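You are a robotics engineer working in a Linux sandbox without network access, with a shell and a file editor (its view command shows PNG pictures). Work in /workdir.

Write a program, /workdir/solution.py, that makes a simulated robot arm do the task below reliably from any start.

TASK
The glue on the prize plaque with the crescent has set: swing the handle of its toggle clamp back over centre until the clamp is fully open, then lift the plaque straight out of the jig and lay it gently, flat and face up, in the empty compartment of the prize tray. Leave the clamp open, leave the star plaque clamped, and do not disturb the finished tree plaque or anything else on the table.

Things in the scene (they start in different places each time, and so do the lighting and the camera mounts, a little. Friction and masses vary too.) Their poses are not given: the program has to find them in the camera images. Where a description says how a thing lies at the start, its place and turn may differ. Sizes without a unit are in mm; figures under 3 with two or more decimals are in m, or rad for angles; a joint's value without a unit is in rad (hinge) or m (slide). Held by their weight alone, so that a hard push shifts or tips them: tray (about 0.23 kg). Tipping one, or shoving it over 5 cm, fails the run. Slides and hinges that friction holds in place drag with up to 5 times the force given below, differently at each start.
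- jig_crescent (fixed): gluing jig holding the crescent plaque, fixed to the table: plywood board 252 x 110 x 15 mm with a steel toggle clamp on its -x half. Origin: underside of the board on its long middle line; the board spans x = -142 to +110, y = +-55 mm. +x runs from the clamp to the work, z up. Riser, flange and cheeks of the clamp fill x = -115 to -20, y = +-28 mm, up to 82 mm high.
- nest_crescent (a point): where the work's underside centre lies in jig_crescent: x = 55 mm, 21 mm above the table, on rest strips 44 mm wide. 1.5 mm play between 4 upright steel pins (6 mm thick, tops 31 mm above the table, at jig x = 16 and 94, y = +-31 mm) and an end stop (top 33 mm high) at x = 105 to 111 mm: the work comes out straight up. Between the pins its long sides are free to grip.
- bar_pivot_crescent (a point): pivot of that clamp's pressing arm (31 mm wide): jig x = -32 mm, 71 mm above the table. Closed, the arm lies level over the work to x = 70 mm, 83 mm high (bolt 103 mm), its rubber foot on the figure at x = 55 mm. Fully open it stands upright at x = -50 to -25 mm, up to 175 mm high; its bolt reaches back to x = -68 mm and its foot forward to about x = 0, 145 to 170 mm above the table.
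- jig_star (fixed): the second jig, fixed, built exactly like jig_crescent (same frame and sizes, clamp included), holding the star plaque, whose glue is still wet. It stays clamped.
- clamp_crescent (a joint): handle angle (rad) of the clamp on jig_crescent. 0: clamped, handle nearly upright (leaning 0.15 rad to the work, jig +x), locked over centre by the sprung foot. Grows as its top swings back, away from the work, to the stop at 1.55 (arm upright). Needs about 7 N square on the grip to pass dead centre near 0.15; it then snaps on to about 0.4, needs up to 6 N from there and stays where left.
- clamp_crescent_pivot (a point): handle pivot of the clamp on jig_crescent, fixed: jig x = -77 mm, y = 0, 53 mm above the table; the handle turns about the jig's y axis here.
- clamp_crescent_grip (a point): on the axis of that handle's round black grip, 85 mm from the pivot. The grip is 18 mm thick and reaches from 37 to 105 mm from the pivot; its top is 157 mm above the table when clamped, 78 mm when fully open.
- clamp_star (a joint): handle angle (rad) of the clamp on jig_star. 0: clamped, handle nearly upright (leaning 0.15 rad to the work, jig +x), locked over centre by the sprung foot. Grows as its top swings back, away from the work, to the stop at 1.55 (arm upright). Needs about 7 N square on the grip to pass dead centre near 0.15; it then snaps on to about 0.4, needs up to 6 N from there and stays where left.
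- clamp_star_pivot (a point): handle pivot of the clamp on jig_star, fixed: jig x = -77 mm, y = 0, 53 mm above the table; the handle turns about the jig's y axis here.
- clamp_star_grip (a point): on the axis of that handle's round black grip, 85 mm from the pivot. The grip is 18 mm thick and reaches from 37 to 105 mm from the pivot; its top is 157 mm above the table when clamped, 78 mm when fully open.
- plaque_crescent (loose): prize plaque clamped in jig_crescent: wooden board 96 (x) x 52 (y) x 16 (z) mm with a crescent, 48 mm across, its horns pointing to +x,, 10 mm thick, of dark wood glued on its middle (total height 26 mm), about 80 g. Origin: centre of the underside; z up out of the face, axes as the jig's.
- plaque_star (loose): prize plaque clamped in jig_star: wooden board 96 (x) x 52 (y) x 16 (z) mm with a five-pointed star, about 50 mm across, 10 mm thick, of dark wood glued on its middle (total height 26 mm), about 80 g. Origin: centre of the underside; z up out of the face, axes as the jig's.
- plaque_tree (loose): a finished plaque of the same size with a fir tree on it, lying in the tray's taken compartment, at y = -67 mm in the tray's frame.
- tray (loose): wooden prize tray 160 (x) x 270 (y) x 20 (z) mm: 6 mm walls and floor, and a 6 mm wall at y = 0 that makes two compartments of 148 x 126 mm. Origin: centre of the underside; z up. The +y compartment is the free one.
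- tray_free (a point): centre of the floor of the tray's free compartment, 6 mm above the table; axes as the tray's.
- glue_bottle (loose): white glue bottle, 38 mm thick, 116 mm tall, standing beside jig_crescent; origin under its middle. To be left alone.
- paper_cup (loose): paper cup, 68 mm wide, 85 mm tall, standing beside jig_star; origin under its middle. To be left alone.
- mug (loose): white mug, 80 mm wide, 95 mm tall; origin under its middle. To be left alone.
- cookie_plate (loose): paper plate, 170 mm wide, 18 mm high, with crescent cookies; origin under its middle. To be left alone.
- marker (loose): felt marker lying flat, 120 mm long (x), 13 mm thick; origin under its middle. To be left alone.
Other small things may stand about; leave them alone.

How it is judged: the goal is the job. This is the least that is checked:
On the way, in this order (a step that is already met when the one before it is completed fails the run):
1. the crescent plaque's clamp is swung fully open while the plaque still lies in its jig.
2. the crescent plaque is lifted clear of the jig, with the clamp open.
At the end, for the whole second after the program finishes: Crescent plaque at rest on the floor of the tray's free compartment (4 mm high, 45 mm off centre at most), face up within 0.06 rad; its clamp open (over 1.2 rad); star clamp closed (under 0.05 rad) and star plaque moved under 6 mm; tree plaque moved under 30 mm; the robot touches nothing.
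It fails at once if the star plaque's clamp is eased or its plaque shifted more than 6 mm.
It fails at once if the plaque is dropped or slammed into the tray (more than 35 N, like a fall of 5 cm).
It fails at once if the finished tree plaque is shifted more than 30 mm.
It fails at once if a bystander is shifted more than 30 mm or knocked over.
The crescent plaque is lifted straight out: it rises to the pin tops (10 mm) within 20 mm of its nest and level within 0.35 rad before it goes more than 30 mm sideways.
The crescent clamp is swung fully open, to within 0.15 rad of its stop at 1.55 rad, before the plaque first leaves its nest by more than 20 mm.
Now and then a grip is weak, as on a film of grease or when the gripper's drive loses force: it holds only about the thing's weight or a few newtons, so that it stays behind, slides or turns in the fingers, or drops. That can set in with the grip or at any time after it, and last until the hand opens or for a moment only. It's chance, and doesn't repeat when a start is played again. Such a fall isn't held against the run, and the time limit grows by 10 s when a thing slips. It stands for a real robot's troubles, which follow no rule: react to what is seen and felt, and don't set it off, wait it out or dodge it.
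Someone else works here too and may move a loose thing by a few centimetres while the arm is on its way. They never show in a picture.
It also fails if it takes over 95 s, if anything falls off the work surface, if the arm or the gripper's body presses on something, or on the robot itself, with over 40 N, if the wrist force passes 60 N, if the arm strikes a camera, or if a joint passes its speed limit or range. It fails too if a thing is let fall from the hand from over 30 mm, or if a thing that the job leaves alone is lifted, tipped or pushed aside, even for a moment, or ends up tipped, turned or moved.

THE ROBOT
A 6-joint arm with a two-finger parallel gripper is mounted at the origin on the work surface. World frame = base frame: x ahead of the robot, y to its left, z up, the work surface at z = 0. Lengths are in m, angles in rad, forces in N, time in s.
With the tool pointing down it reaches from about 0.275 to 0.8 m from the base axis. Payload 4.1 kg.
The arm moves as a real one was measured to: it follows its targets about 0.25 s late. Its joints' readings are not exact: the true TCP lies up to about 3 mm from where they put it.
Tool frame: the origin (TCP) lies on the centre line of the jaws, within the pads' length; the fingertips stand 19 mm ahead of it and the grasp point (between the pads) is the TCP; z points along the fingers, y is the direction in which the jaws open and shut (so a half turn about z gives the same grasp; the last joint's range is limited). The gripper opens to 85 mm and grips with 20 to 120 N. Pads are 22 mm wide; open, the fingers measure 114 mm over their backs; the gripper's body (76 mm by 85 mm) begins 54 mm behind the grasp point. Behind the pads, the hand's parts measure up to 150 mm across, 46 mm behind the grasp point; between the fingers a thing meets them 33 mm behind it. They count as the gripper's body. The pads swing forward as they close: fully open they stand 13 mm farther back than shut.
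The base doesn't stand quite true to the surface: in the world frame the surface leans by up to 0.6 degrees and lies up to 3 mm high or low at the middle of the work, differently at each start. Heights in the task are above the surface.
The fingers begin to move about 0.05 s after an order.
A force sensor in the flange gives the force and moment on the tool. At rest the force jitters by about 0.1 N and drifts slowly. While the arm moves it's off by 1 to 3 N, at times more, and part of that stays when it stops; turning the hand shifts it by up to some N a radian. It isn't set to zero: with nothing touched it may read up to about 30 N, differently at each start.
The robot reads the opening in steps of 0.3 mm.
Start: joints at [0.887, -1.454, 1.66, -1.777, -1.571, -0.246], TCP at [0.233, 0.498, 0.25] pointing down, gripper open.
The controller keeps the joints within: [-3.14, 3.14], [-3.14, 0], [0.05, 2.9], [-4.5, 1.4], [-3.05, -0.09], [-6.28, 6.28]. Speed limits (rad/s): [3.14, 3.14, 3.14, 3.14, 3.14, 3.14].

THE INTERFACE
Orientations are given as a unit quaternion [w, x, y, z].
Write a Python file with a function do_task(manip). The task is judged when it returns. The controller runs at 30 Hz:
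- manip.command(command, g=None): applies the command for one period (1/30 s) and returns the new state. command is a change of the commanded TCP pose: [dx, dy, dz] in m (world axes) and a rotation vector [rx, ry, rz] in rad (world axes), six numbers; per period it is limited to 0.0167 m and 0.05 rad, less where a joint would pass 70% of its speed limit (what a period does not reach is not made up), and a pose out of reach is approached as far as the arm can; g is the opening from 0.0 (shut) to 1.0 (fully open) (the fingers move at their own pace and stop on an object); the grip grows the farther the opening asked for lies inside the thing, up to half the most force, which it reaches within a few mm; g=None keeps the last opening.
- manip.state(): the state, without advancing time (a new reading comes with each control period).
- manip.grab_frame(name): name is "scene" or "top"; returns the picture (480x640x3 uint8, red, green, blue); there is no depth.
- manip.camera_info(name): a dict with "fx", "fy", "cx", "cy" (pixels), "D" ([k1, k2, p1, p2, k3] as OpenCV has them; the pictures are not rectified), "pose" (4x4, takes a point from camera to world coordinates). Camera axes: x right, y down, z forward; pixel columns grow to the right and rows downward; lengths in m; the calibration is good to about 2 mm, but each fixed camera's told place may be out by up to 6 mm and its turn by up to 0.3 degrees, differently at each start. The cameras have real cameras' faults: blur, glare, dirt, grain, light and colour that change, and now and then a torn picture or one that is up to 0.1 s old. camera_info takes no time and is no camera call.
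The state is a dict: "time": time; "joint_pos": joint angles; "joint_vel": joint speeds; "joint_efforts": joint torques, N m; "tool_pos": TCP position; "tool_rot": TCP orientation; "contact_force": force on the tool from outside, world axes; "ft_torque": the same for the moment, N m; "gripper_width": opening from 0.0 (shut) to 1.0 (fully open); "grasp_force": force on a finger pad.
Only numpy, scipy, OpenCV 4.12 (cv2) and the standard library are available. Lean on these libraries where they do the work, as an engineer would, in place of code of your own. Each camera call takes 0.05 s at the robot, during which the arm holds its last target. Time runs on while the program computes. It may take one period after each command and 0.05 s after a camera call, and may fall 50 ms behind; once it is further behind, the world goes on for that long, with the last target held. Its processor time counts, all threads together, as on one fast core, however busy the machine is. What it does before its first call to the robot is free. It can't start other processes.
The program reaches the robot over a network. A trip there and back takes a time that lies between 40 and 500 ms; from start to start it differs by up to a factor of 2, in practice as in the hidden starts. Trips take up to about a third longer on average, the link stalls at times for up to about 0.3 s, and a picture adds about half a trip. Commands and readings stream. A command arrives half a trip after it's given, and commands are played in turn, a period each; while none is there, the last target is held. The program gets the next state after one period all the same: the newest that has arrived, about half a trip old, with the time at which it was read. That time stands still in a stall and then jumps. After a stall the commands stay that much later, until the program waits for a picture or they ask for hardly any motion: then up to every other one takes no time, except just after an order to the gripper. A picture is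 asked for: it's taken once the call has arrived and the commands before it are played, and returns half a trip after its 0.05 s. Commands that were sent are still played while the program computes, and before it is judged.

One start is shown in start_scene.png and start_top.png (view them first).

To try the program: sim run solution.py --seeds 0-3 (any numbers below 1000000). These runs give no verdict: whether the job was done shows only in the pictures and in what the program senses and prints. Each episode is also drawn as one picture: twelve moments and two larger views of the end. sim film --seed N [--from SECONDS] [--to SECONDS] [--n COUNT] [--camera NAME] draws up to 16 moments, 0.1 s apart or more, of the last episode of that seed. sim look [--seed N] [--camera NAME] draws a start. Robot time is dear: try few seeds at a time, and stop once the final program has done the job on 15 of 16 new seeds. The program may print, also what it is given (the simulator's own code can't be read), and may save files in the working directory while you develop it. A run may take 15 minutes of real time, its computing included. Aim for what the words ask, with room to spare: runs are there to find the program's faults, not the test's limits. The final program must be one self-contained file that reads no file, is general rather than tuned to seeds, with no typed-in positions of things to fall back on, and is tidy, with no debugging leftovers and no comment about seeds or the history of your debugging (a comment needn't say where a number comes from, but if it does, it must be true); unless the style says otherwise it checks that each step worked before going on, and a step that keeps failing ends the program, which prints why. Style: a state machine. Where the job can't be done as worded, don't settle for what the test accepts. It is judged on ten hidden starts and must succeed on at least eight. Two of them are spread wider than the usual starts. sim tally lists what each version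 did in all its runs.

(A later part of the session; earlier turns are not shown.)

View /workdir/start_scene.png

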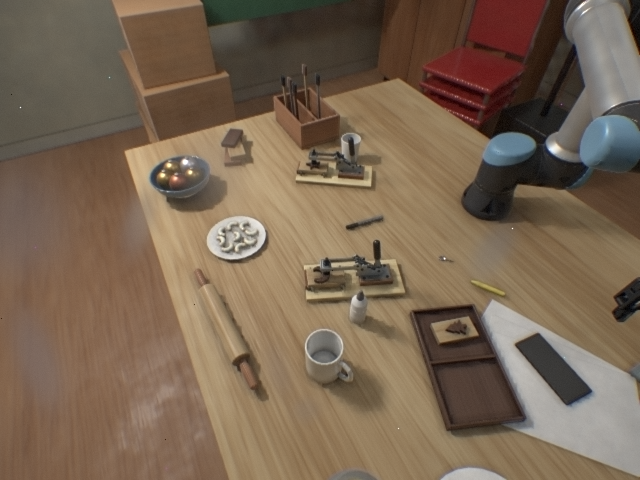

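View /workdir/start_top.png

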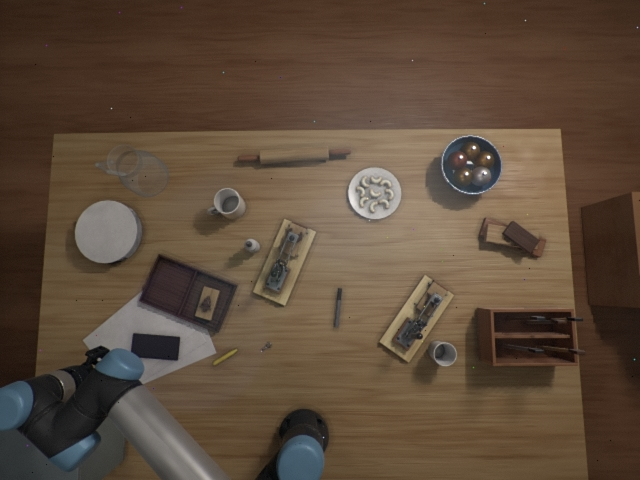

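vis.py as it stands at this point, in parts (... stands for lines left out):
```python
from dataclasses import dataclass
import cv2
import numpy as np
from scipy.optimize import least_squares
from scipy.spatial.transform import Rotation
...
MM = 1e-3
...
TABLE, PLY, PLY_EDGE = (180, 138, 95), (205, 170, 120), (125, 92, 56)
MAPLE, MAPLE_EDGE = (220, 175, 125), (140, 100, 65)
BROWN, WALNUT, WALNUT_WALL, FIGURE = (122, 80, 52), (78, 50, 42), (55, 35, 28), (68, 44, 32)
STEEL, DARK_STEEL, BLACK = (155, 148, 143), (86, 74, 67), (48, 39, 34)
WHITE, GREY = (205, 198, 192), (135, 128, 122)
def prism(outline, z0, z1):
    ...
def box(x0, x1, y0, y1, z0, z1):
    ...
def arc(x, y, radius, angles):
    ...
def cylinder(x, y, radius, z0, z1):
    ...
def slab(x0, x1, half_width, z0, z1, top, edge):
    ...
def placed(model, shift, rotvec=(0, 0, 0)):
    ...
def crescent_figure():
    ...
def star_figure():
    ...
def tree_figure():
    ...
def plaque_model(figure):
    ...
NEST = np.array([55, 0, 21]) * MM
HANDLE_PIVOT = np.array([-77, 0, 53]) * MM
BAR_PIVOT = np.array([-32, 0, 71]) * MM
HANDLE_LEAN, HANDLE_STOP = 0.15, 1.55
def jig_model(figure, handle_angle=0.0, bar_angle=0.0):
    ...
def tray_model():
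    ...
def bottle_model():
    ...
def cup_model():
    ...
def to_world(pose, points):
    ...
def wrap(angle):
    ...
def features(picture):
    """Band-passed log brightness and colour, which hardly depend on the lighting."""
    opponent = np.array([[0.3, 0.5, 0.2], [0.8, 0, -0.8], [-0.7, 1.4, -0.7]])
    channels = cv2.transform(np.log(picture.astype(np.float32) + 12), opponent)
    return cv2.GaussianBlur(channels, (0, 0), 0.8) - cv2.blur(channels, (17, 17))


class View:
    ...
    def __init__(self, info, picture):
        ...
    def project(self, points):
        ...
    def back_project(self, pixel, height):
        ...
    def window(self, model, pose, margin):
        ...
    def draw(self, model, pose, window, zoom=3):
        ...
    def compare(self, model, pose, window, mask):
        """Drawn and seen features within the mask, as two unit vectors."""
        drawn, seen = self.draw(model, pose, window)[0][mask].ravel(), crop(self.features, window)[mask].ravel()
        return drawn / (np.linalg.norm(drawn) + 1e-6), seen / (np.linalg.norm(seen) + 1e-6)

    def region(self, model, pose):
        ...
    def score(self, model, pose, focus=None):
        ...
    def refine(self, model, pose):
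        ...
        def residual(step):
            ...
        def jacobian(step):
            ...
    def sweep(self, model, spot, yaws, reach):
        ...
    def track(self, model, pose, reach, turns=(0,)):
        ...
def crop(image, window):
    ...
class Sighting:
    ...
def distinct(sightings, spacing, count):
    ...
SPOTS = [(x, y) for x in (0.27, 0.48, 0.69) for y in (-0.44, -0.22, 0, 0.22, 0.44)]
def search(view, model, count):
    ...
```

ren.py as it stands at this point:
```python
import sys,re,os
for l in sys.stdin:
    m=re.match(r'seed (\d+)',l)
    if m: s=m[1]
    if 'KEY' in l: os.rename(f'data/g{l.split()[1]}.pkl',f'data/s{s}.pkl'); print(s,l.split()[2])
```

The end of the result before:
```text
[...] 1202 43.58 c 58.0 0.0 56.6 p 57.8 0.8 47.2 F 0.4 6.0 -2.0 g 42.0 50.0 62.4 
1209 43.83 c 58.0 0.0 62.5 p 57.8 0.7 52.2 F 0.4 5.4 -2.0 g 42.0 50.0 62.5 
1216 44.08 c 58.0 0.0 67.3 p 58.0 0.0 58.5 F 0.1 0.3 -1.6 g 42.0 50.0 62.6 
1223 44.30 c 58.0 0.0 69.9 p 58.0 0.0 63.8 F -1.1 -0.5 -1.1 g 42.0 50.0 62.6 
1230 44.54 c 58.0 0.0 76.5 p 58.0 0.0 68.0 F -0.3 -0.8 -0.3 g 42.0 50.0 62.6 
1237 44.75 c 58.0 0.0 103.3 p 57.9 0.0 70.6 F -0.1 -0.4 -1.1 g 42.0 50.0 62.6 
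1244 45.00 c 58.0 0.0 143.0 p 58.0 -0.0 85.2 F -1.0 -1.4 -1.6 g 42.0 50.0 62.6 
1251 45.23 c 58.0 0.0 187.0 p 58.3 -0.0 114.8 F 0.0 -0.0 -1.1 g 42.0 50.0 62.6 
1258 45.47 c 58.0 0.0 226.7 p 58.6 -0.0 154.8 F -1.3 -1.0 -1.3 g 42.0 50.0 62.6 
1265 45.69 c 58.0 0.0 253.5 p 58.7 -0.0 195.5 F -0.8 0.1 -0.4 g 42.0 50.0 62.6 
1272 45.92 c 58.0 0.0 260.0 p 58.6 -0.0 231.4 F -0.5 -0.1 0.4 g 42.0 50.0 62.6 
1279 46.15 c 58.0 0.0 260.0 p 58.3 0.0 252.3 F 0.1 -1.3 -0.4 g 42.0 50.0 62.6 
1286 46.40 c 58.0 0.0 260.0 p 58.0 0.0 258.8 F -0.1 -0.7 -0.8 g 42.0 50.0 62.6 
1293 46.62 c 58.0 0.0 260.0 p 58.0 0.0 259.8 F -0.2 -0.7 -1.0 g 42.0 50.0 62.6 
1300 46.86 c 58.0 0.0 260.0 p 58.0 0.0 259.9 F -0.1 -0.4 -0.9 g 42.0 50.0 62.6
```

```bash
cd /workdir; cat > solution.py <<'E'
"""Open the crescent plaque's toggle clamp and lay the plaque in the prize tray.

Things are found by drawing simple models of them into both cameras and correlating these with
the pictures. The jig's place is then refined by touch on the clamp's handle, which the
fingertips push round to its stop. The job itself is the state machine in class Job.

Model shapes are written in mm; everything else is in m, rad, N and s.
A pose is (x, y, z, yaw), with z measured from the table.
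"""
from dataclasses import dataclass
from enum import Enum, auto

import cv2
import numpy as np
from scipy.optimize import least_squares
from scipy.spatial.transform import Rotation

MM = 1e-3
PERIOD = 1 / 30
UP = np.array([0.0, 0.0, 1.0])

# Jig, plaque and tray, each in its own frame.
NEST = np.array([55, 0, 21]) * MM
BAR_PIVOT = np.array([-32, 0, 71]) * MM
HANDLE_PIVOT = np.array([-77, 0, 53]) * MM
HANDLE_LEAN, HANDLE_STOP = 0.15, 1.55
HANDLE_LENGTH, HANDLE_RADIUS = 105 * MM, 9 * MM
PLAQUE_WIDTH = 52 * MM
TRAY_FREE = np.array([0, 66, 6]) * MM

# Hand.
FULL_OPENING = 85 * MM
FINGERTIP = 19 * MM
PAD_HALF_WIDTH = 11 * MM
STIFFNESS = 8 / MM          # of the arm against a sideways push, N/m

# Plan.
TRAVEL_HEIGHT = 0.22        # of the TCP; clears an upright clamp arm with the plaque in hand
PUSH_RADIUS = 88 * MM       # from the handle's pivot to where the fingertips push
PUSH_OPENING = 6 * MM       # the gap between the fingertips guides the round handle
GRIP_HEIGHT = 18 * MM       # of the TCP over the plaque's underside; keeps the fingertips above it
CLEAR_OPENING = 70 * MM
GRIP_OPENING = 41 * MM
CREEP_SPEED = 2.5 * MM      # the arm reacts late, so hard stops are met slowly


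class StepFailed(Exception):
    """A step did not work. The job goes on at state retry, or ends if that is None."""

    def __init__(self, reason, retry=None):
        super().__init__(reason)
        self.retry = retry


def to_world(pose, points):
    c, s = np.cos(pose[3]), np.sin(pose[3])
    return np.asarray(points) @ np.array([[c, s, 0], [-s, c, 0], [0, 0, 1]]) + pose[:3]


def axes_of(pose):
    """The pose's x, y and z axes as rows."""
    return to_world(pose, np.eye(3)) - pose[:3]


def pose_at(pose, point):
    """The pose moved to a point of its own frame."""
    return np.r_[to_world(pose, point), pose[3]]


def at_height(pose, height):
    return np.array([pose[0], pose[1], height, pose[3]])


def distance(a, b):
    """Distance along the table."""
    return np.hypot(a[0] - b[0], a[1] - b[1])


# ---------------------------------------------------------------- models

TABLE, PLY, PLY_EDGE = (180, 138, 95), (205, 170, 120), (125, 92, 56)
MAPLE, MAPLE_EDGE, FIGURE = (220, 175, 125), (140, 100, 65), (68, 44, 32)
BROWN, WALNUT, WALNUT_WALL = (122, 80, 52), (78, 50, 42), (55, 35, 28)
STEEL, DARK_STEEL, BLACK = (155, 148, 143), (86, 74, 67), (48, 39, 34)


class Model:
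    """Convex parts (corner points, colour), painted in order on a ground of one colour."""

    def __init__(self, parts, ground=TABLE):
        self.points = np.vstack([points for points, _ in parts])
        self.splits = np.cumsum([len(points) for points, _ in parts])[:-1]
        self.colours = [colour for _, colour in parts]
        self.ground = ground


def prism(outline, z0, z1):
    return np.array([(x, y, z) for z in (z0, z1) for x, y in outline], float) * MM


def box(x0, x1, y0, y1, z0, z1):
    return prism([(x0, y0), (x1, y0), (x1, y1), (x0, y1)], z0, z1)


def arc(x, y, radius, angles):
    return np.c_[x + radius * np.cos(angles), y + radius * np.sin(angles)]


def cylinder(x, y, radius, z0, z1):
    return prism(arc(x, y, radius, np.arange(12) * np.pi / 6), z0, z1)


def slab(x0, x1, half_width, thickness, top, edge):
    return [(box(x0, x1, -half_width, half_width, 0, thickness), edge),
            (box(x0, x1, -half_width, half_width, thickness, thickness), top)]


def placed(parts, shift, pitch=0.0):
    turn = Rotation.from_euler("y", pitch)
    return [(turn.apply(points) + shift, colour) for points, colour in parts]


def plaque_parts(figure_outlines):
    return (slab(-48, 48, 26, 16, MAPLE, MAPLE_EDGE)
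            + [(prism(outline, 16, 26), FIGURE) for outline in figure_outlines])


def crescent_plaque():
    outer = arc(15, 0, 24, np.linspace(0.9, 2 * np.pi - 0.9, 11))
    inner = arc(26, 0, 15, np.linspace(1.15, 2 * np.pi - 1.15, 11))
    return plaque_parts([[*outer[i:i + 2], *inner[i:i + 2]] for i in range(10)])


def star_plaque():
    radii, angles = np.array([0, 12, 26, 12]), np.array([0, -1, 0, 1]) * np.pi / 5
    return plaque_parts([arc(0, 0, radii, angles + i * 2 * np.pi / 5) for i in range(5)])


def tree_plaque():
    return plaque_parts([[(27, 0), (-16, 16), (-25, 0), (-16, -16)]])


def clamp_parts(angle):
    """Pressing arm and handle at a handle angle. The arm's angle is exact only at both ends."""
    bar = [(cylinder(87, 0, 11, -24, -12), BLACK),
           (box(0, 102, -15.5, -13.5, 3, 9), STEEL), (box(0, 102, 13.5, 15.5, 3, 9), STEEL),
           (box(75, 102, -15, 15, 3, 12), STEEL),
           (cylinder(87, 0, 6, 12, 19), BLACK), (cylinder(87, 0, 4, 19, 32), BLACK)]
    handle = [(box(-6, 6, -6, 6, 0, 37), DARK_STEEL),
              (np.vstack([cylinder(0, 0, 8.5, 37, 98), cylinder(0, 0, 4, 104, 105)]), BLACK)]
    return (placed(bar, BAR_PIVOT, -angle / HANDLE_STOP * np.pi / 2)
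            + placed(handle, HANDLE_PIVOT, HANDLE_LEAN - angle))


def jig_model(plaque, angle=0.0):
    parts = slab(-142, 110, 55, 15, PLY, PLY_EDGE) + placed(plaque, NEST)
    parts += [(cylinder(x, y, 3, 15, 31), DARK_STEEL) for x in (16, 94) for y in (-31, 31)]
    parts += [(box(105, 111, -30, 30, 15, 33), BROWN), (box(-115, -20, -28, 28, 15, 33), BROWN),
              (box(-110, -30, -23, 23, 33, 35), STEEL)]
    parts += [(cylinder(x, y, 3.5, 35, 37), BLACK) for x in (-101, -41) for y in (-18, 18)]
    cheeks = np.vstack([box(-88, -20, -12, 12, 35, 51), box(-35, -20, -12, 12, 70, 82)])
    return Model(parts + [(cheeks, DARK_STEEL)] + clamp_parts(angle))


def tray_model():
    walls = ([(-80, 80, y - 3, y + 3) for y in (-132, 0, 132)]
             + [(x - 3, x + 3, -135, 135) for x in (-77, 77)])
    return Model([(box(-80, 80, -135, 135, 0, 6), WALNUT)]
                 + [(box(*wall, 3, 20), WALNUT_WALL) for wall in walls]
                 + [(box(*wall, 20, 20), WALNUT) for wall in walls]
                 + placed(tree_plaque(), np.array([0, -67, 6]) * MM))


CRESCENT_JIG, STAR_JIG, TRAY = jig_model(crescent_plaque()), jig_model(star_plaque()), tray_model()
PLAQUE_ON_TABLE, PLAQUE_IN_TRAY = Model(crescent_plaque()), Model(crescent_plaque(), WALNUT)
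FIGURE_AREA = Model([(box(28, 92, -24, 24, 37, 47), FIGURE)])
CLAMP_ANGLES = np.linspace(0, HANDLE_STOP, 13)
CLAMP_MODELS = [jig_model(crescent_plaque(), angle) for angle in CLAMP_ANGLES]
CLAMP_AREA = Model([part for angle in CLAMP_ANGLES for part in clamp_parts(angle)])
OPEN_JIG, EMPTY_JIG = CLAMP_MODELS[-1], jig_model([], HANDLE_STOP)


def arm_capsules(joints, tcp):
    """Rough shape of the arm with its tool pointing down, as (end, end, radius)."""
    out = np.array([np.cos(joints[0]), np.sin(joints[0]), 0])
    offset = 0.135 * np.cross(UP, out)
    upper, fore = joints[1], joints[1] + joints[2]
    shoulder = 0.163 * UP
    elbow = shoulder + 0.425 * (np.cos(upper) * out - np.sin(upper) * UP)
    wrist = elbow + 0.392 * (np.cos(fore) * out - np.sin(fore) * UP)
    knuckle = np.array([tcp[0], tcp[1], wrist[2]])
    return [(shoulder + offset, elbow + offset, 0.065), (elbow + offset, elbow, 0.07),
            (elbow, wrist, 0.055), (wrist, wrist + offset, 0.055), (wrist + offset, knuckle, 0.06),
            (knuckle + 0.02 * UP, tcp + 0.07 * UP, 0.055), (tcp + 0.07 * UP, tcp + 0.01 * UP, 0.05)]


# ---------------------------------------------------------------- vision

ALL_YAWS = np.linspace(-np.pi, np.pi, 30, endpoint=False)
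SEARCH_REACH = 0.12
WORKSPACE_GRID = [np.array([x, y, 0, 0]) for x in np.linspace(0.27, 0.69, 3)
                  for y in np.linspace(-0.44, 0.44, 5)]


@dataclass
class Sighting:
    pose: np.ndarray
    score: float


def best(sightings):
    return max(sightings, key=lambda s: s.score)


def distinct(sightings, spacing, count):
    """The best few sightings that lie apart from each other."""
    kept = []
    for s in sorted(sightings, key=lambda s: -s.score):
        if len(kept) < count and all(distance(s.pose, k.pose) > spacing for k in kept):
            kept.append(s)
    return kept


def features(picture):
    """Band-passed log brightness and colour, which hardly depend on the lighting."""
    opponent = np.array([[0.3, 0.5, 0.2], [0.8, 0, -0.8], [-0.7, 1.4, -0.7]])
    channels = cv2.transform(np.log(picture.astype(np.float32) + 12), opponent)
    return cv2.GaussianBlur(channels, (0, 0), 0.8) - cv2.blur(channels, (17, 17))


def crop(image, window):
    """The part of the image between the pixel corners (low, high), zero outside the image."""
    low, high = window
    return cv2.warpAffine(image, np.c_[np.eye(2), -low], high - low, flags=cv2.INTER_NEAREST)


class View:
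    """A rectified picture, against which models are drawn and compared."""

    def __init__(self, matrix, camera_pose, picture, capsules):
        self.matrix, self.camera_pose = matrix, camera_pose
        self.picture, self.capsules = picture, capsules
        self.axes, self.centre = camera_pose[:3, :3], camera_pose[:3, 3]
        self.features = features(picture)
        self.visible = np.ones(picture.shape[:2], np.uint8)
        for start, end, radius in capsules:
            for point in np.linspace(start, end, 16):
                cv2.circle(self.visible, self.project(point).astype(int), self.pixels(radius, point), 0, -1)

    def shrunk(self, factor):
        shift = (1 - factor) / 2
        matrix = np.array([[1, 0, shift], [0, 1, shift], [0, 0, factor]]) @ self.matrix / factor
        picture = cv2.resize(self.picture, None, fx=1 / factor, fy=1 / factor, interpolation=cv2.INTER_AREA)
        return View(matrix, self.camera_pose, picture, self.capsules)

    def project(self, points):
        rays = (points - self.centre) @ self.axes @ self.matrix.T
        return rays[..., :2] / np.maximum(rays[..., 2:], 0.05)

    def back_project(self, pixel, height):
        ray = self.axes @ np.linalg.solve(self.matrix, [*pixel, 1])
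        return self.centre + ray * (height - self.centre[2]) / ray[2]

    def pixels(self, length, point):
        """How many pixels a length at this point covers."""
        return int(length * self.matrix[0, 0] / max((point - self.centre) @ self.axes[:, 2], 0.05)) + 1

    def window(self, model, pose, margin):
        corners = self.project(to_world(pose, model.points))
        return corners.min(0).astype(int) - margin, corners.max(0).astype(int) + margin + 1

    def draw(self, model, pose, window, zoom=3):
        """The model's features, and a mask of the model with a narrow surround."""
        low, high = window
        size = high - low
        canvas = np.empty((size[1] * zoom, size[0] * zoom, 3), np.uint8)
        cv2.rectangle(canvas, (0, 0), size * zoom, model.ground, -1)
        corners = (self.project(to_world(pose, model.points)) - low + 0.5) * zoom - 0.5
        corners = np.round(corners * 16).astype(np.int32)
        for part, colour in zip(np.split(corners, model.splits), model.colours):
            cv2.fillConvexPoly(canvas, cv2.convexHull(part), colour, shift=4)
        canvas = cv2.resize(canvas, size, interpolation=cv2.INTER_AREA)
        mask = cv2.dilate(~cv2.inRange(canvas, model.ground, model.ground), np.ones((5, 5), np.uint8))
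        return features(cv2.GaussianBlur(canvas, (3, 3), 0.6)), mask > 0

    def region(self, model, pose):
        """Window and mask of what the arm leaves visible of the model, and that part's share."""
        window = self.window(model, pose, 10)
        whole = self.draw(model, pose, window)[1]
        mask = whole & (crop(self.visible, window) > 0)
        return window, mask, mask.sum() / whole.sum()

    def compare(self, model, pose, window, mask):
        """Drawn and seen features within the mask, as two unit vectors."""
        pair = self.draw(model, pose, window)[0][mask], crop(self.features, window)[mask]
        return [values.ravel() / (np.linalg.norm(values) + 1e-6) for values in pair]

    def scores(self, models, pose, area):
        """Each model's correlation with the picture over an area, discounted for hidden parts."""
        window, mask, share = self.region(area, pose)
        return np.sqrt(share) * np.array([np.dot(*self.compare(m, pose, window, mask)) for m in models])

    def refine(self, model, pose):
        """Fit x, y and yaw, starting within a few pixels."""
        window, mask, share = self.region(model, pose)
        units = np.diag([1.2 * MM, 1.2 * MM, 0, 0.02])[[0, 1, 3]]

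        def residual(step):
            return np.subtract(*self.compare(model, pose + step @ units, window, mask)).astype(float)

        def jacobian(step):
            return np.array([residual(step + d) - residual(step - d) for d in np.eye(3)]).T / 2

        if share > 0.2:
            fit = least_squares(residual, np.zeros(3), jacobian, method="lm", max_nfev=10, ftol=1e-3)
            pose = pose + fit.x @ units
        return Sighting(pose, self.scores([model], pose, model)[0])

    def sweep(self, model, near, reach, turns):
        """For each turn from the given pose, the best match of the model within about reach."""
        anchor = near[:3] + model.points[:, 2].mean() * UP
        pad = self.pixels(reach, anchor)
        found = []
        for turn in turns:
            pose = near + (0, 0, 0, turn)
            low, high = self.window(model, pose, 3)
            drawn, mask = self.draw(model, pose, (low, high), zoom=2)
            drawn *= mask[..., None]
            area = low - pad, high + pad
            seen = crop(self.features, area) * crop(self.visible, area)[..., None]
            power = cv2.transform(seen ** 2, np.ones((1, 3))) + 0.003
            match = (cv2.matchTemplate(seen, drawn / np.linalg.norm(drawn), cv2.TM_CCORR)
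                     / np.sqrt(cv2.matchTemplate(power, mask.astype(np.float32), cv2.TM_CCORR)))
            _, score, _, peak = cv2.minMaxLoc(match)
            pose[:2] = self.back_project(self.project(anchor) + peak - pad, anchor[2])[:2]
            found.append(Sighting(pose, score))
        return found

    def track(self, model, near, reach, turns=(0,)):
        return self.refine(model, best(self.sweep(model, near, reach, turns)).pose)


def fuse(views, sightings, height_weight=2.0):
    """The pose closest to the cameras' lines of sight and to the height that they assumed."""
    lead = best(sightings)
    normal, moment = height_weight * np.outer(UP, UP) + 1e-6 * np.eye(3), np.zeros(3)
    heading = 0j
    for view, s in zip(views, sightings):
        if s is lead or (s.score > 0.55 * lead.score and distance(s.pose, lead.pose) < 0.05):
            ray = s.pose[:3] - view.centre
            across = np.eye(3) - np.outer(ray, ray) / (ray @ ray)
            normal += across
            moment += across @ (s.pose - lead.pose)[:3]
            heading += np.exp(1j * s.pose[3])
    pose = np.r_[lead.pose[:3] + np.linalg.solve(normal, moment), np.angle(heading)]
    return Sighting(pose, np.mean([s.score for s in sightings]))


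def search(views, model, shrink, count):
    """The best places for the model in the whole workspace, each as one sighting per view."""
    small = [view.shrunk(shrink) for view in views]
    rough = [s for spot in WORKSPACE_GRID for s in small[0].sweep(model, spot, SEARCH_REACH, ALL_YAWS)]
    rough = [Sighting(s.pose, s.score + best(small[1].sweep(model, s.pose, 0.025, (-0.07, 0.07))).score)
             for s in distinct(rough, 0.03, 20)]
    return [[view.track(model, s.pose, 0.03, (-0.1, 0, 0.1)) for view in views]
            for s in distinct(rough, 0.16, count)]


def total_scores(views, models, pose, area):
    return sum(view.scores(models, pose, area) for view in views)


def crescent_evidence(views, sightings):
    """How much better the figure in a jig matches the crescent than the star."""
    return sum(np.subtract(*view.scores([CRESCENT_JIG, STAR_JIG], s.pose, FIGURE_AREA))
               for view, s in zip(views, sightings))


def find_loose_plaque(views, earlier_views, near, reach):
    """The crescent plaque lying face up near a pose; what matched earlier as well is discounted."""
    found = []
    for model in (PLAQUE_ON_TABLE, PLAQUE_IN_TRAY):
        for rough in distinct(views[0].sweep(model, at_height(near, 0.01), reach, ALL_YAWS), 0.015, 4):
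            first = views[0].refine(model, rough.pose)
            pair = first, views[1].track(model, first.pose, 0.03)
            earlier = np.mean([view.scores([model], s.pose, model) for view, s in zip(earlier_views, pair)])
            plaque = fuse(views, pair, height_weight=0.02)
            found.append(Sighting(plaque.pose, plaque.score - 0.7 * max(earlier, 0)))
    return best(found)


class Cameras:
    """The two fixed cameras; views come in the order top, scene."""

    def __init__(self, manip):
        self.manip = manip
        self.infos = {name: manip.camera_info(name) for name in ("top", "scene")}
        self.poses = [np.array(info["pose"], float) for info in self.infos.values()]

    def look(self, frames=1):
        state = self.manip.state()
        capsules = arm_capsules(state["joint_pos"], np.array(state["tool_pos"]))
        views = []
        for (name, info), pose in zip(self.infos.items(), self.poses):
            pictures = [self.manip.grab_frame(name) for _ in range(frames)]
            median = np.sort(pictures, axis=0)[frames // 2]
            matrix = np.array([[info["fx"], 0, info["cx"]], [0, info["fy"], info["cy"]], [0, 0, 1]])
            views.append(View(matrix, pose, cv2.undistort(median, matrix, np.array(info["D"])), capsules))
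        return views

    def register(self, sightings, true_pose):
        """Shift the cameras, in earlier views too, so that their sightings fall on the true pose."""
        for pose, s in zip(self.poses, sightings):
            pose[:2, 3] += true_pose[:2] - s.pose[:2]
            s.pose[:2] = true_pose[:2]


# ---------------------------------------------------------------- motion

def progress(duration, eased=False):
    """Shares of a move, one for each period."""
    count = max(1, int(np.ceil(duration / PERIOD)))
    shares = np.arange(1, count + 1) / count
    return shares ** 2 * (3 - 2 * shares) if eased else shares


class Arm:
    """Moves the tool, always pointing down, between poses measured from the table."""

    def __init__(self, manip):
        self.manip = manip
        self.state = manip.state()
        self.table_height = 0.0
        tool_x = Rotation.from_quat(np.roll(self.state["tool_rot"], -1)).apply([1, 0, 0])
        self.target = np.r_[self.position, np.arctan2(tool_x[1], tool_x[0])]
        self.opening = FULL_OPENING
        self.force_offset = np.array(self.state["contact_force"])

    @property
    def position(self):
        return self.state["tool_pos"] - self.table_height * UP

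    @property
    def force(self):
        return self.state["contact_force"] - self.force_offset

    @property
    def width(self):
        return self.state["gripper_width"] * FULL_OPENING

    def raise_table(self, rise):
        """Correct the height from which poses are measured."""
        self.table_height += rise
        self.target = self.target - (0, 0, rise, 0)

    def aligned(self, pose):
        """The pose, or the same grasp half a turn round, whichever is nearer in yaw."""
        turn = (pose[3] - self.target[3] + np.pi / 2) % np.pi - np.pi / 2
        return np.r_[pose[:3], self.target[3] + turn]

    def step(self, pose):
        change = self.aligned(pose) - self.target
        self.state = self.manip.command([*change[:3], 0, 0, change[3]], self.opening / FULL_OPENING)
        self.target = self.target + change

    def follow(self, poses, until=None):
        """Step through the poses; True if the condition ended that early."""
        for pose in poses:
            self.step(pose)
            if until and until():
                return True
        return False

    def wait(self, duration, until=None):
        return self.follow((self.target for _ in progress(duration)), until)

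    def settle(self, tolerance=1.5 * MM):
        if not self.wait(3.0, lambda: np.linalg.norm(self.position - self.target[:3]) < tolerance):
            raise StepFailed(f"the arm cannot reach {np.round(self.target[:3], 3)}")

    def mean_force(self, duration):
        readings = []
        self.wait(duration, lambda: readings.append(self.force))
        return np.mean(readings, axis=0)

    def tare(self):
        """Come to rest in free space and take the force there as zero."""
        self.settle()
        self.force_offset = self.force_offset + self.mean_force(0.2)

    def move(self, goal, speed=0.2, until=None):
        """A straight move with a soft start and end, at this mean speed."""
        start, change = self.target, self.aligned(goal) - self.target
        length = np.linalg.norm(change[:3])
        duration = max(length / speed, 2 * np.sqrt(length), abs(change[3]) / 0.7)
        return self.follow((start + share * change for share in progress(duration, eased=True)), until)

    def probe(self, goal, speed, until):
        """A straight move at constant speed; True if the condition ended it."""
        start, change = self.target, self.aligned(goal) - self.target
        shares = progress(np.linalg.norm(change[:3]) / speed)
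        return self.follow((start + share * change for share in shares), until)

    def relieve(self, lift):
        """Take the target back at once to just above where the tool was last read."""
        self.probe(at_height(self.target, self.position[2] + lift), 0.3, None)

    def rise(self, until=None):
        return self.move(at_height(self.target, max(self.target[2], TRAVEL_HEIGHT)), until=until)

    def travel(self, goal, until=None):
        """Rise, then swing round the base to above the goal."""
        def polar(pose):
            return np.array([np.hypot(pose[0], pose[1]), np.arctan2(pose[1], pose[0]), pose[2], pose[3]])

        if self.rise(until):
            return True
        start = polar(self.target)
        change = polar(self.aligned(at_height(goal, TRAVEL_HEIGHT))) - start
        duration = max(*np.abs(change) / (0.25, 0.65, 0.25, 0.7), 2 * np.sqrt(distance(goal, self.target)))
        path = (start + share * change for share in progress(duration, eased=True))
        return self.follow((np.array([r * np.cos(a), r * np.sin(a), z, yaw]) for r, a, z, yaw in path), until)

    def withdraw(self):
        """Draw back towards the base, out of both cameras' way."""
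        self.travel(np.r_[self.target[:2] * 0.32 / np.linalg.norm(self.target[:2]), self.target[2:]])
        self.settle(10 * MM)

    def set_opening(self, opening, speed, until=None):
        start, change = self.opening, opening - self.opening
        for share in progress(abs(change) / speed):
            self.opening = start + share * change
            if self.wait(PERIOD, until):
                return True
        return False

    def feel_offset(self, thickness):
        """Close slowly on a fixed thing until a pad touches, and open again.

        Returns the vector from the jaws' middle to the thing's, or None if nothing is there.
        """
        side, opening = axes_of(self.target)[1], self.opening

        def touched():
            return abs(self.force @ side) > 3 or self.state["grasp_force"] > 6

        felt = self.set_opening(thickness - 4 * MM, 12 * MM, touched) or self.wait(1.0, touched)
        self.opening = opening
        if not felt:
            return None
        push, gap = self.force @ side, max(self.width - thickness, 0) / 2
        return side * (np.clip(push, -1, 1) * gap + push / STIFFNESS)


# ---------------------------------------------------------------- the job

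def on_handle(angle, along, ahead=0.0):
    """Jig-frame point this far along the handle and this far ahead of its axis, towards the work."""
    return HANDLE_PIVOT + Rotation.from_euler("y", HANDLE_LEAN - angle).apply([ahead, 0, along])


def push_point(angle):
    """Jig-frame TCP at which the fingertips' rear edge lies against the handle."""
    return on_handle(angle, PUSH_RADIUS, HANDLE_RADIUS) + (PAD_HALF_WIDTH, 0, FINGERTIP)


class State(Enum):
    SURVEY = auto()
    FEEL_HANDLE_SIDE = auto()
    FEEL_HANDLE_FRONT = auto()
    SWING_HANDLE = auto()
    CHECK_CLAMP = auto()
    REJOIN_HANDLE = auto()
    GRASP_IN_NEST = auto()
    LIFT = auto()
    CARRY = auto()
    AIM = auto()
    LOWER = auto()
    RELEASE = auto()
    LOCATE_PLAQUE = auto()
    GRASP_LOOSE = auto()
    DONE = auto()


class Job:
    """Each state is a method of the same name that returns the next state or raises StepFailed."""

    MAX_FAILURES = 3

    def __init__(self, manip):
        self.arm, self.cameras = Arm(manip), Cameras(manip)
        self.jig = self.tray = None
        self.plaque = None          # where the plaque was last seen or felt
        self.jig_sightings = self.first_views = None
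        self.handle_angle = 0.0
        self.stop_felt = False

    def run(self):
        state, failures = State.SURVEY, dict.fromkeys(State, 0)
        while state is not State.DONE:
            try:
                state = getattr(self, state.name.lower())()
            except StepFailed as failure:
                failures[state] += 1
                if failure.retry is None or failures[state] >= self.MAX_FAILURES:
                    print(f"Giving up in {state.name}: {failure}.")
                    return
                print(f"{state.name}: {failure}; going on with {failure.retry.name}.")
                state = failure.retry
        print("Done: the clamp is open and the crescent plaque lies in the tray.")

    def survey(self):
        """Find both jigs and the tray, and tell the crescent from the star."""
        if self.first_views:
            self.arm.withdraw()
        views = self.first_views = self.cameras.look(frames=3)
        jigs = search(views, STAR_JIG, shrink=2, count=2)
        tray = fuse(views, search(views, TRAY, shrink=4, count=1)[0])
        if len(jigs) < 2 or min(fuse(views, jig).score for jig in jigs) < 0.38 or tray.score < 0.45:
            raise StepFailed("the two jigs and the tray are not all in sight", State.SURVEY)
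        evidence = [crescent_evidence(views, jig) for jig in jigs]
        if np.ptp(evidence) < 0.2:
            raise StepFailed("the crescent cannot be told from the star", State.SURVEY)
        self.jig_sightings = [view.refine(CRESCENT_JIG, s.pose)
                              for view, s in zip(views, jigs[np.argmax(evidence)])]
        self.jig = at_height(fuse(views, self.jig_sightings).pose, 0)
        self.tray = at_height(tray.pose, 0)
        return State.FEEL_HANDLE_SIDE

    def feel_handle_side(self):
        """Straddle the handle and correct the jig's place across its length."""
        arm = self.arm
        astride = pose_at(self.jig, on_handle(0, HANDLE_LENGTH - 12 * MM))
        arm.opening = 54 * MM
        arm.travel(astride)
        arm.settle(4 * MM)
        arm.move(astride, 0.08)
        arm.tare()
        offset = arm.feel_offset(2 * HANDLE_RADIUS)
        if offset is None:
            raise StepFailed("the handle is not between the fingers", State.SURVEY)
        self.jig[:3] += offset
        return State.FEEL_HANDLE_FRONT

    def feel_handle_front(self):
        """Bring the nearly shut fingers against the handle and correct the jig's place lengthwise."""
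        arm, forward = self.arm, axes_of(self.jig)[0]
        touch = push_point(0)
        touch[0] = on_handle(0, HANDLE_LENGTH - HANDLE_RADIUS)[0] + HANDLE_RADIUS + PAD_HALF_WIDTH
        doubt = np.array([18 * MM, 0, 0])
        arm.move(pose_at(self.jig, touch + doubt))
        arm.settle(3 * MM)
        arm.opening = PUSH_OPENING
        if not arm.wait(2.0, lambda: arm.width < PUSH_OPENING + 2 * MM):
            raise StepFailed("the fingers do not shut ahead of the handle", State.FEEL_HANDLE_SIDE)
        arm.tare()
        if not arm.probe(pose_at(self.jig, touch - doubt), 15 * MM, lambda: arm.force @ forward > 3):
            raise StepFailed("the fingers did not meet the handle", State.SURVEY)
        self.jig[:3] += forward * (forward @ (arm.position - to_world(self.jig, touch)))
        self.cameras.register(self.jig_sightings, self.jig)
        self.handle_angle = 0.1
        return State.SWING_HANDLE

    def swing_handle(self):
        """Push the handle round its arc, the last bit slowly until the stop is felt."""
        arm = self.arm

        def path(start, end, speed):
            angles = start + (end - start) * progress((end - start) * PUSH_RADIUS / speed)
            return (pose_at(self.jig, push_point(angle)) for angle in angles)

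        def jammed():
            return np.linalg.norm(arm.force) > 46

        near_stop = HANDLE_STOP - 0.13
        blocked = (arm.probe(pose_at(self.jig, push_point(self.handle_angle)), 20 * MM, jammed)
                   or arm.follow(path(self.handle_angle, near_stop, 30 * MM), jammed)
                   or arm.wait(0.3, jammed))
        if not blocked:
            drag = arm.mean_force(0.2)[2]
            self.stop_felt = arm.follow(path(near_stop, HANDLE_STOP + 0.18, CREEP_SPEED),
                                        lambda: arm.force[2] > drag + 5)
        if self.stop_felt:
            arm.raise_table(arm.position[2] - push_point(HANDLE_STOP)[2])
        arm.probe(np.r_[arm.position + 6 * MM * UP, arm.target[3]], 0.3, None)
        return State.CHECK_CLAMP

    def check_clamp(self):
        self.arm.travel(pose_at(self.jig, NEST))
        self.arm.opening = CLEAR_OPENING
        self.arm.settle(10 * MM)
        scores = total_scores(self.cameras.look(), CLAMP_MODELS, self.jig, CLAMP_AREA)
        self.handle_angle = CLAMP_ANGLES[np.argmax(scores)]
        if not self.stop_felt or scores[-1] < scores.max() - 0.08:
            raise StepFailed(f"the handle is not at its stop (seen at {self.handle_angle:.2f} rad)",
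                             State.REJOIN_HANDLE)
        return State.GRASP_IN_NEST

    def rejoin_handle(self):
        """Come down just ahead of a handle that was left part of the way round."""
        self.stop_felt = False
        if self.handle_angle < 0.2:
            return State.FEEL_HANDLE_SIDE
        self.handle_angle -= 0.3
        ahead = pose_at(self.jig, push_point(self.handle_angle))
        self.arm.opening = PUSH_OPENING
        self.arm.travel(ahead)
        self.arm.move(ahead, 0.08)
        self.arm.tare()
        return State.SWING_HANDLE

    def grasp_in_nest(self):
        """Centre the jaws on the plaque's long sides, between the pins, and grip."""
        arm = self.arm
        grasp = pose_at(self.jig, NEST + (2 * MM, 0, GRIP_HEIGHT))
        arm.opening = CLEAR_OPENING
        if distance(arm.target, grasp) > 10 * MM:
            arm.travel(grasp)
            arm.settle(4 * MM)
        arm.move(grasp, 0.13)
        arm.tare()
        offset = arm.feel_offset(PLAQUE_WIDTH)
        if offset is None:
            self.plaque = pose_at(self.jig, NEST)
            raise StepFailed("the plaque is not between the fingers", State.LOCATE_PLAQUE)
        arm.move(arm.target + np.r_[offset, 0])
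        arm.wait(0.2)
        return self.grip(retry=State.GRASP_IN_NEST)

    def grasp_loose(self):
        """Feel the way down round a plaque that has slipped from the hand, and grip it."""
        arm = self.arm
        grasp = at_height(self.plaque, max(self.plaque[2], 0) + GRIP_HEIGHT)
        arm.opening = FULL_OPENING - 5 * MM
        arm.travel(grasp)
        arm.settle(4 * MM)
        arm.move(grasp + (0, 0, 20 * MM, 0), 0.15)
        arm.tare()
        if arm.probe(grasp, 7 * MM, lambda: arm.force[2] > 3) or arm.wait(0.4, lambda: arm.force[2] > 3):
            arm.relieve(7 * MM)     # room for the pads to swing forward as they close
        return self.grip(retry=State.LOCATE_PLAQUE)

    def lift(self):
        """Straight up, slowly until the plaque is clear of the pins."""
        arm = self.arm
        grasp = arm.target

        def snagged():
            return arm.force[2] < -15

        if arm.move(grasp + (0, 0, 18 * MM, 0), 0.018, snagged):
            arm.probe(grasp, 0.1, None)
            self.let_go()
            raise StepFailed("the plaque is caught on something", State.LOCATE_PLAQUE)
        arm.rise(self.plaque_lost)
        self.check_held()
        return State.CARRY

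    def carry(self):
        self.arm.travel(pose_at(self.tray, TRAY_FREE), self.plaque_lost)
        self.check_held()
        self.arm.move(self.over_tray(70 * MM), until=self.plaque_lost)
        self.check_held()
        return State.AIM

    def aim(self):
        """Hover over the free compartment until a fresh look finds the tray where it was."""
        self.arm.move(self.over_tray(70 * MM))
        self.arm.settle(5 * MM)
        self.check_held()
        if self.update_tray(self.cameras.look(), retry=State.AIM) > 12 * MM:
            raise StepFailed("the tray has moved", State.AIM)
        return State.LOWER

    def lower(self):
        """Go down ever more slowly until the tray's floor carries the plaque."""
        arm = self.arm
        doubt = 4 * MM + 0.0105 * distance(self.tray, self.jig)     # the table may lean

        def landed():
            return arm.force[2] > 3 or self.plaque_lost()

        arm.move(self.over_tray(26 * MM), 0.06)
        arm.tare()
        touched = (arm.probe(self.over_tray(doubt), 6 * MM, landed)
                   or arm.probe(self.over_tray(-doubt - 4 * MM), CREEP_SPEED, landed))
        arm.relieve(0.2 * MM)
        self.check_held()
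        if not touched:
            raise StepFailed("the tray's floor was not felt", State.AIM)
        early = arm.position[2] > self.over_tray(doubt)[2]
        if early and (arm.mean_force(0.2)[2] < 1.5
                      or self.update_tray(self.cameras.look(), retry=State.AIM) > 12 * MM):
            arm.move(arm.target + (0, 0, 30 * MM, 0))
            raise StepFailed("the plaque stopped short of the tray's floor", State.AIM)
        return State.RELEASE

    def release(self):
        self.arm.wait(0.2)
        self.let_go()
        return State.LOCATE_PLAQUE

    def locate_plaque(self):
        """With the hand empty and out of the way, see where the plaque lies."""
        self.arm.withdraw()
        views = self.cameras.look()
        full, empty = total_scores(views, [OPEN_JIG, EMPTY_JIG], self.jig, FIGURE_AREA)
        if full > max(empty, 1.2):
            return State.GRASP_IN_NEST
        plaque = find_loose_plaque(views, self.first_views, self.plaque, 0.2)
        if plaque.score < 0.35:
            raise StepFailed("the plaque is not seen lying face up", State.LOCATE_PLAQUE)
        self.plaque = plaque.pose
        self.update_tray(views, retry=State.LOCATE_PLAQUE)
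        corners = to_world(self.plaque, box(-48, 48, -26, 26, 0, 0)) - to_world(self.tray, TRAY_FREE)
        if np.all(np.abs(corners @ axes_of(self.tray)[:2].T) < (76 * MM, 65 * MM)):
            return State.DONE
        raise StepFailed("the plaque lies outside the free compartment", State.GRASP_LOOSE)

    # Helpers of the states.

    def grip(self, retry):
        arm = self.arm
        self.plaque = arm.target - (0, 0, GRIP_HEIGHT, 0)
        arm.set_opening(GRIP_OPENING, 50 * MM)
        if not arm.wait(1.0, lambda: arm.state["grasp_force"] > 30 and abs(arm.width - PLAQUE_WIDTH) < 5 * MM):
            self.let_go()
            raise StepFailed("there is no firm grip on the plaque", retry)
        return State.LIFT

    def let_go(self):
        arm = self.arm
        arm.set_opening(PLAQUE_WIDTH + 2 * MM, 25 * MM)
        arm.set_opening(CLEAR_OPENING, 60 * MM)
        if not arm.wait(2.0, lambda: arm.width > CLEAR_OPENING - 5 * MM):
            raise StepFailed("the hand does not open")

    def plaque_lost(self):
        """Whether the jaws have shut on nothing; until then the plaque is where the hand is."""
        if self.arm.width < GRIP_OPENING + 3 * MM:
            return True
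        self.plaque = np.r_[self.arm.position - GRIP_HEIGHT * UP, self.arm.target[3]]
        return False

    def check_held(self):
        if self.plaque_lost():
            self.arm.opening = CLEAR_OPENING
            raise StepFailed("the plaque slipped from the hand", State.LOCATE_PLAQUE)

    def over_tray(self, clearance):
        """The tool pose that holds the plaque this far above the free compartment's floor."""
        return pose_at(self.tray, TRAY_FREE + (GRIP_HEIGHT + clearance) * UP)

    def update_tray(self, views, retry):
        """Find the tray again; returns how far its free compartment has moved."""
        turns = np.linspace(-0.4, 0.4, 9)
        rough = best([s for view in views for s in view.shrunk(2).sweep(TRAY, self.tray, 0.07, turns)])
        sightings = [view.track(TRAY, rough.pose, 0.015) for view in views]
        if best(sightings).score < 0.3:
            raise StepFailed("the tray is not in sight", retry)
        before = to_world(self.tray, TRAY_FREE)
        self.tray = at_height(fuse(views, sightings).pose, 0)
        return distance(before, to_world(self.tray, TRAY_FREE))


def do_task(manip):
    cv2.setNumThreads(1)
    Job(manip).run()
E
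cat > t3.py <<'E'
import pickle,sys,time,glob
from solution import *
np.set_printoptions(precision=3,suppress=True,linewidth=200); cv2.setNumThreads(1)
class M:
    def __init__(s,d): s.d=d; s.i={'top':0,'scene':0}
    def state(s): return s.d['state']
    def camera_info(s,n): return s.d['info'][n]
    def grab_frame(s,n): s.i[n]+=1; return s.d[n][s.i[n]-1]
if __name__=='__main__':
  for s in range(int(sys.argv[1]),int(sys.argv[2])):
    m=M(pickle.load(open(f'data/s{s}.pkl','rb'))); t=time.process_time()
    V=Cameras(m).look(3); J=search(V,STAR_JIG,2,3); T=search(V,TRAY,4,2)
    print(s,'jigs',*[np.array([x.score for x in j]) for j in J],'ev',np.array([crescent_evidence(V,j) for j in J[:2]]),'tray',*[np.array([x.score for x in j]) for j in T],fuse(V,T[0]).pose,'d %.2f t %.1f'%(distance(J[0][0].pose,J[1][0].pose),time.process_time()-t))
E
export OMP_NUM_THREADS=1 OPENBLAS_NUM_THREADS=1; python3 t3.py 0 12
cat > dev_tail.py <<'E'

import pickle
FAULT=None
class Rec:
    def __init__(s,m): s.m=m; s.log=[]; s.pics=[]; s.tag=''; s.n=0; s.fired=0
    def state(s): return s.m.state()
    def camera_info(s,n): return s.m.camera_info(n)
    def grab_frame(s,n):
        p=s.m.grab_frame(n); s.pics.append((s.tag,n,p,s.m.state(),None if s.job.tray is None else s.job.tray.copy(),s.job.plaque)); return p
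    def command(s,c,g=None):
        s.n+=1
        if FAULT and (s.fired or s.tag==FAULT[0] and s.n>FAULT[1]) and s.fired<FAULT[2]: s.fired+=1; g=54/85
        r=s.m.command(c,g); s.log.append({**r,'tag':s.tag,'cmd':s.job.arm.target+(0,0,s.job.arm.table_height,0),'g':g,'F':r['contact_force']-s.job.arm.force_offset}); return r
def do_task(manip):
    global total_scores,find_loose_plaque
    np.set_printoptions(precision=3,suppress=True,linewidth=200); cv2.setNumThreads(1)
    r=Rec(manip); j=r.job=Job(r); out=[]; keep={}
    def wrap(name):
        f=getattr(j,name)
        def g():
            r.tag=name; r.n=0; n=len(r.log)
            try: return f()
            finally:
                out.append('%s %.1f(%.0fN)'%(name,manip.state()['time'],max([np.linalg.norm(x['F']) for x in r.log[n:]]+[0])))
                if name=='survey' and j.jig is not None: keep['jig']=j.jig.copy()
                if name=='lower': out.append('land %.1f'%((j.arm.position[2]-j.over_tray(0)[2])*1e3))
        setattr(j,name,g)
    for s in State:
        if s!=State.DONE: wrap(s.name.lower())
    ts,fl,ut=total_scores,find_loose_plaque,j.update_tray
    def total_scores(*a): x=ts(*a); out.append(str(x[[0,-4,-2,-1]] if len(x)>2 else x)); return x
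    def find_loose_plaque(*a): x=fl(*a); out.append('plq %s %.2f'%(x.pose,x.score)); return x
    def u(*a,**k): x=ut(*a,**k); out.append('traymove %.1f'%(x*1e3)); return x
    j.update_tray=u
    try: j.run()
    finally:
        print(', '.join(out)); print('jig',j.jig,'corr',axes_of(j.jig)@(j.jig-keep['jig'])[:3]*1e3,'table %.1f'%(j.arm.table_height*1e3),'off',axes_of(j.tray)@(j.plaque[:3]-to_world(j.tray,TRAY_FREE))*1e3)
        k=int(abs(manip.camera_info('top')['pose'][0,3])*1e9); print('KEY',k)
        pickle.dump(dict(log=r.log,pics=r.pics,jig=j.jig,tray=j.tray,poses=j.cameras.poses,info=j.cameras.infos),open(f'data/r{k}.pkl','wb'))
E
cat > dev.sh <<'E'
cat solution.py dev_tail.py > dev.py; [ -n "$2" ] && echo "FAULT=$2" >> dev.py
sim run dev.py --seeds $1 | python3 -c "
import sys,re,os
for l in sys.stdin:
    m=re.match(r'seed (\d+)',l)
    if m: s=m[1]
    if 'KEY' in l: os.rename(f'data/r{l.split()[1]}.pkl',f'data/run{s}.pkl')
    else: print(l,end='')"
E
```

```text
0 jigs [0.67  0.743] [0.352 0.285] [0.264 0.274] ev [-0.609  0.026] tray [0.749 0.731] [0.149 0.137] [ 0.402 -0.349  0.001 -0.827] d 0.44 t 1.8
1 jigs [0.768 0.719] [0.612 0.694] [0.279 0.124] ev [-0.701  0.62 ] tray [0.857 0.825] [0.131 0.185] [ 0.474 -0.353 -0.001  0.052] d 0.47 t 1.8
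2 jigs [0.635 0.797] [0.651 0.663] [0.305 0.251] ev [-0.604  0.549] tray [0.642 0.711] [0.133 0.266] [ 0.54   0.326 -0.    -0.558] d 0.34 t 1.8
3 jigs [0.662 0.74 ] [0.56  0.595] [0.232 0.302] ev [-0.952  0.749] tray [0.658 0.81 ] [0.095 0.17 ] [ 0.524 -0.332 -0.002  0.067] d 0.28 t 1.8
4 jigs [0.727 0.771] [0.599 0.623] [0.386 0.25 ] ev [-0.671  0.739] tray [0.752 0.644] [0.158 0.198] [ 0.468  0.297  0.001 -0.023] d 0.26 t 1.8
5 jigs [0.729 0.778] [0.635 0.578] [0.304 0.332] ev [-0.693  0.753] tray [0.678 0.712] [0.211 0.175] [ 0.594 -0.064  0.    -0.441] d 0.73 t 1.9
6 jigs [0.764 0.788] [0.695 0.603] [0.352 0.283] ev [-0.438  0.638] tray [0.775 0.771] [0.119 0.183] [ 0.605  0.014 -0.001  0.552] d 0.61 t 1.9
7 jigs [0.687 0.765] [0.631 0.546] [0.293 0.395] ev [-0.775  0.84 ] tray [0.744 0.866] [0.165 0.315] [ 0.455 -0.349 -0.    -0.367] d 0.26 t 1.9
8 jigs [0.655 0.725] [0.565 0.682] [0.382 0.351] ev [-0.769  0.583] tray [0.717 0.701] [0.163 0.215] [ 0.607 -0.006 -0.001 -0.415] d 0.56 t 1.8
9 jigs [0.629 0.746] [0.609 0.566] [0.214 0.203] ev [-0.594  0.51 ] tray [0.61  0.776] [0.115 0.096] [ 0.58  -0.399  0.001 -0.662] d 0.25 t 1.9
10 jigs [0.677 0.816] [0.65  0.619] [0.347 0.438] ev [-0.516  0.699] tray [0.799 0.847] [0.132 0.2  ] [ 0.547 -0.302 -0.001 -0.246] d 0.32 t 1.9
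11 jigs [0.578 0.654] [0.589 0.658] [0.236 0.139] ev [ 0.638 -0.715] tray [0.78  0.647] [0.153 0.179] [ 0.467  0.104 -0.001  0.002] d 0.70 t 1.8
```

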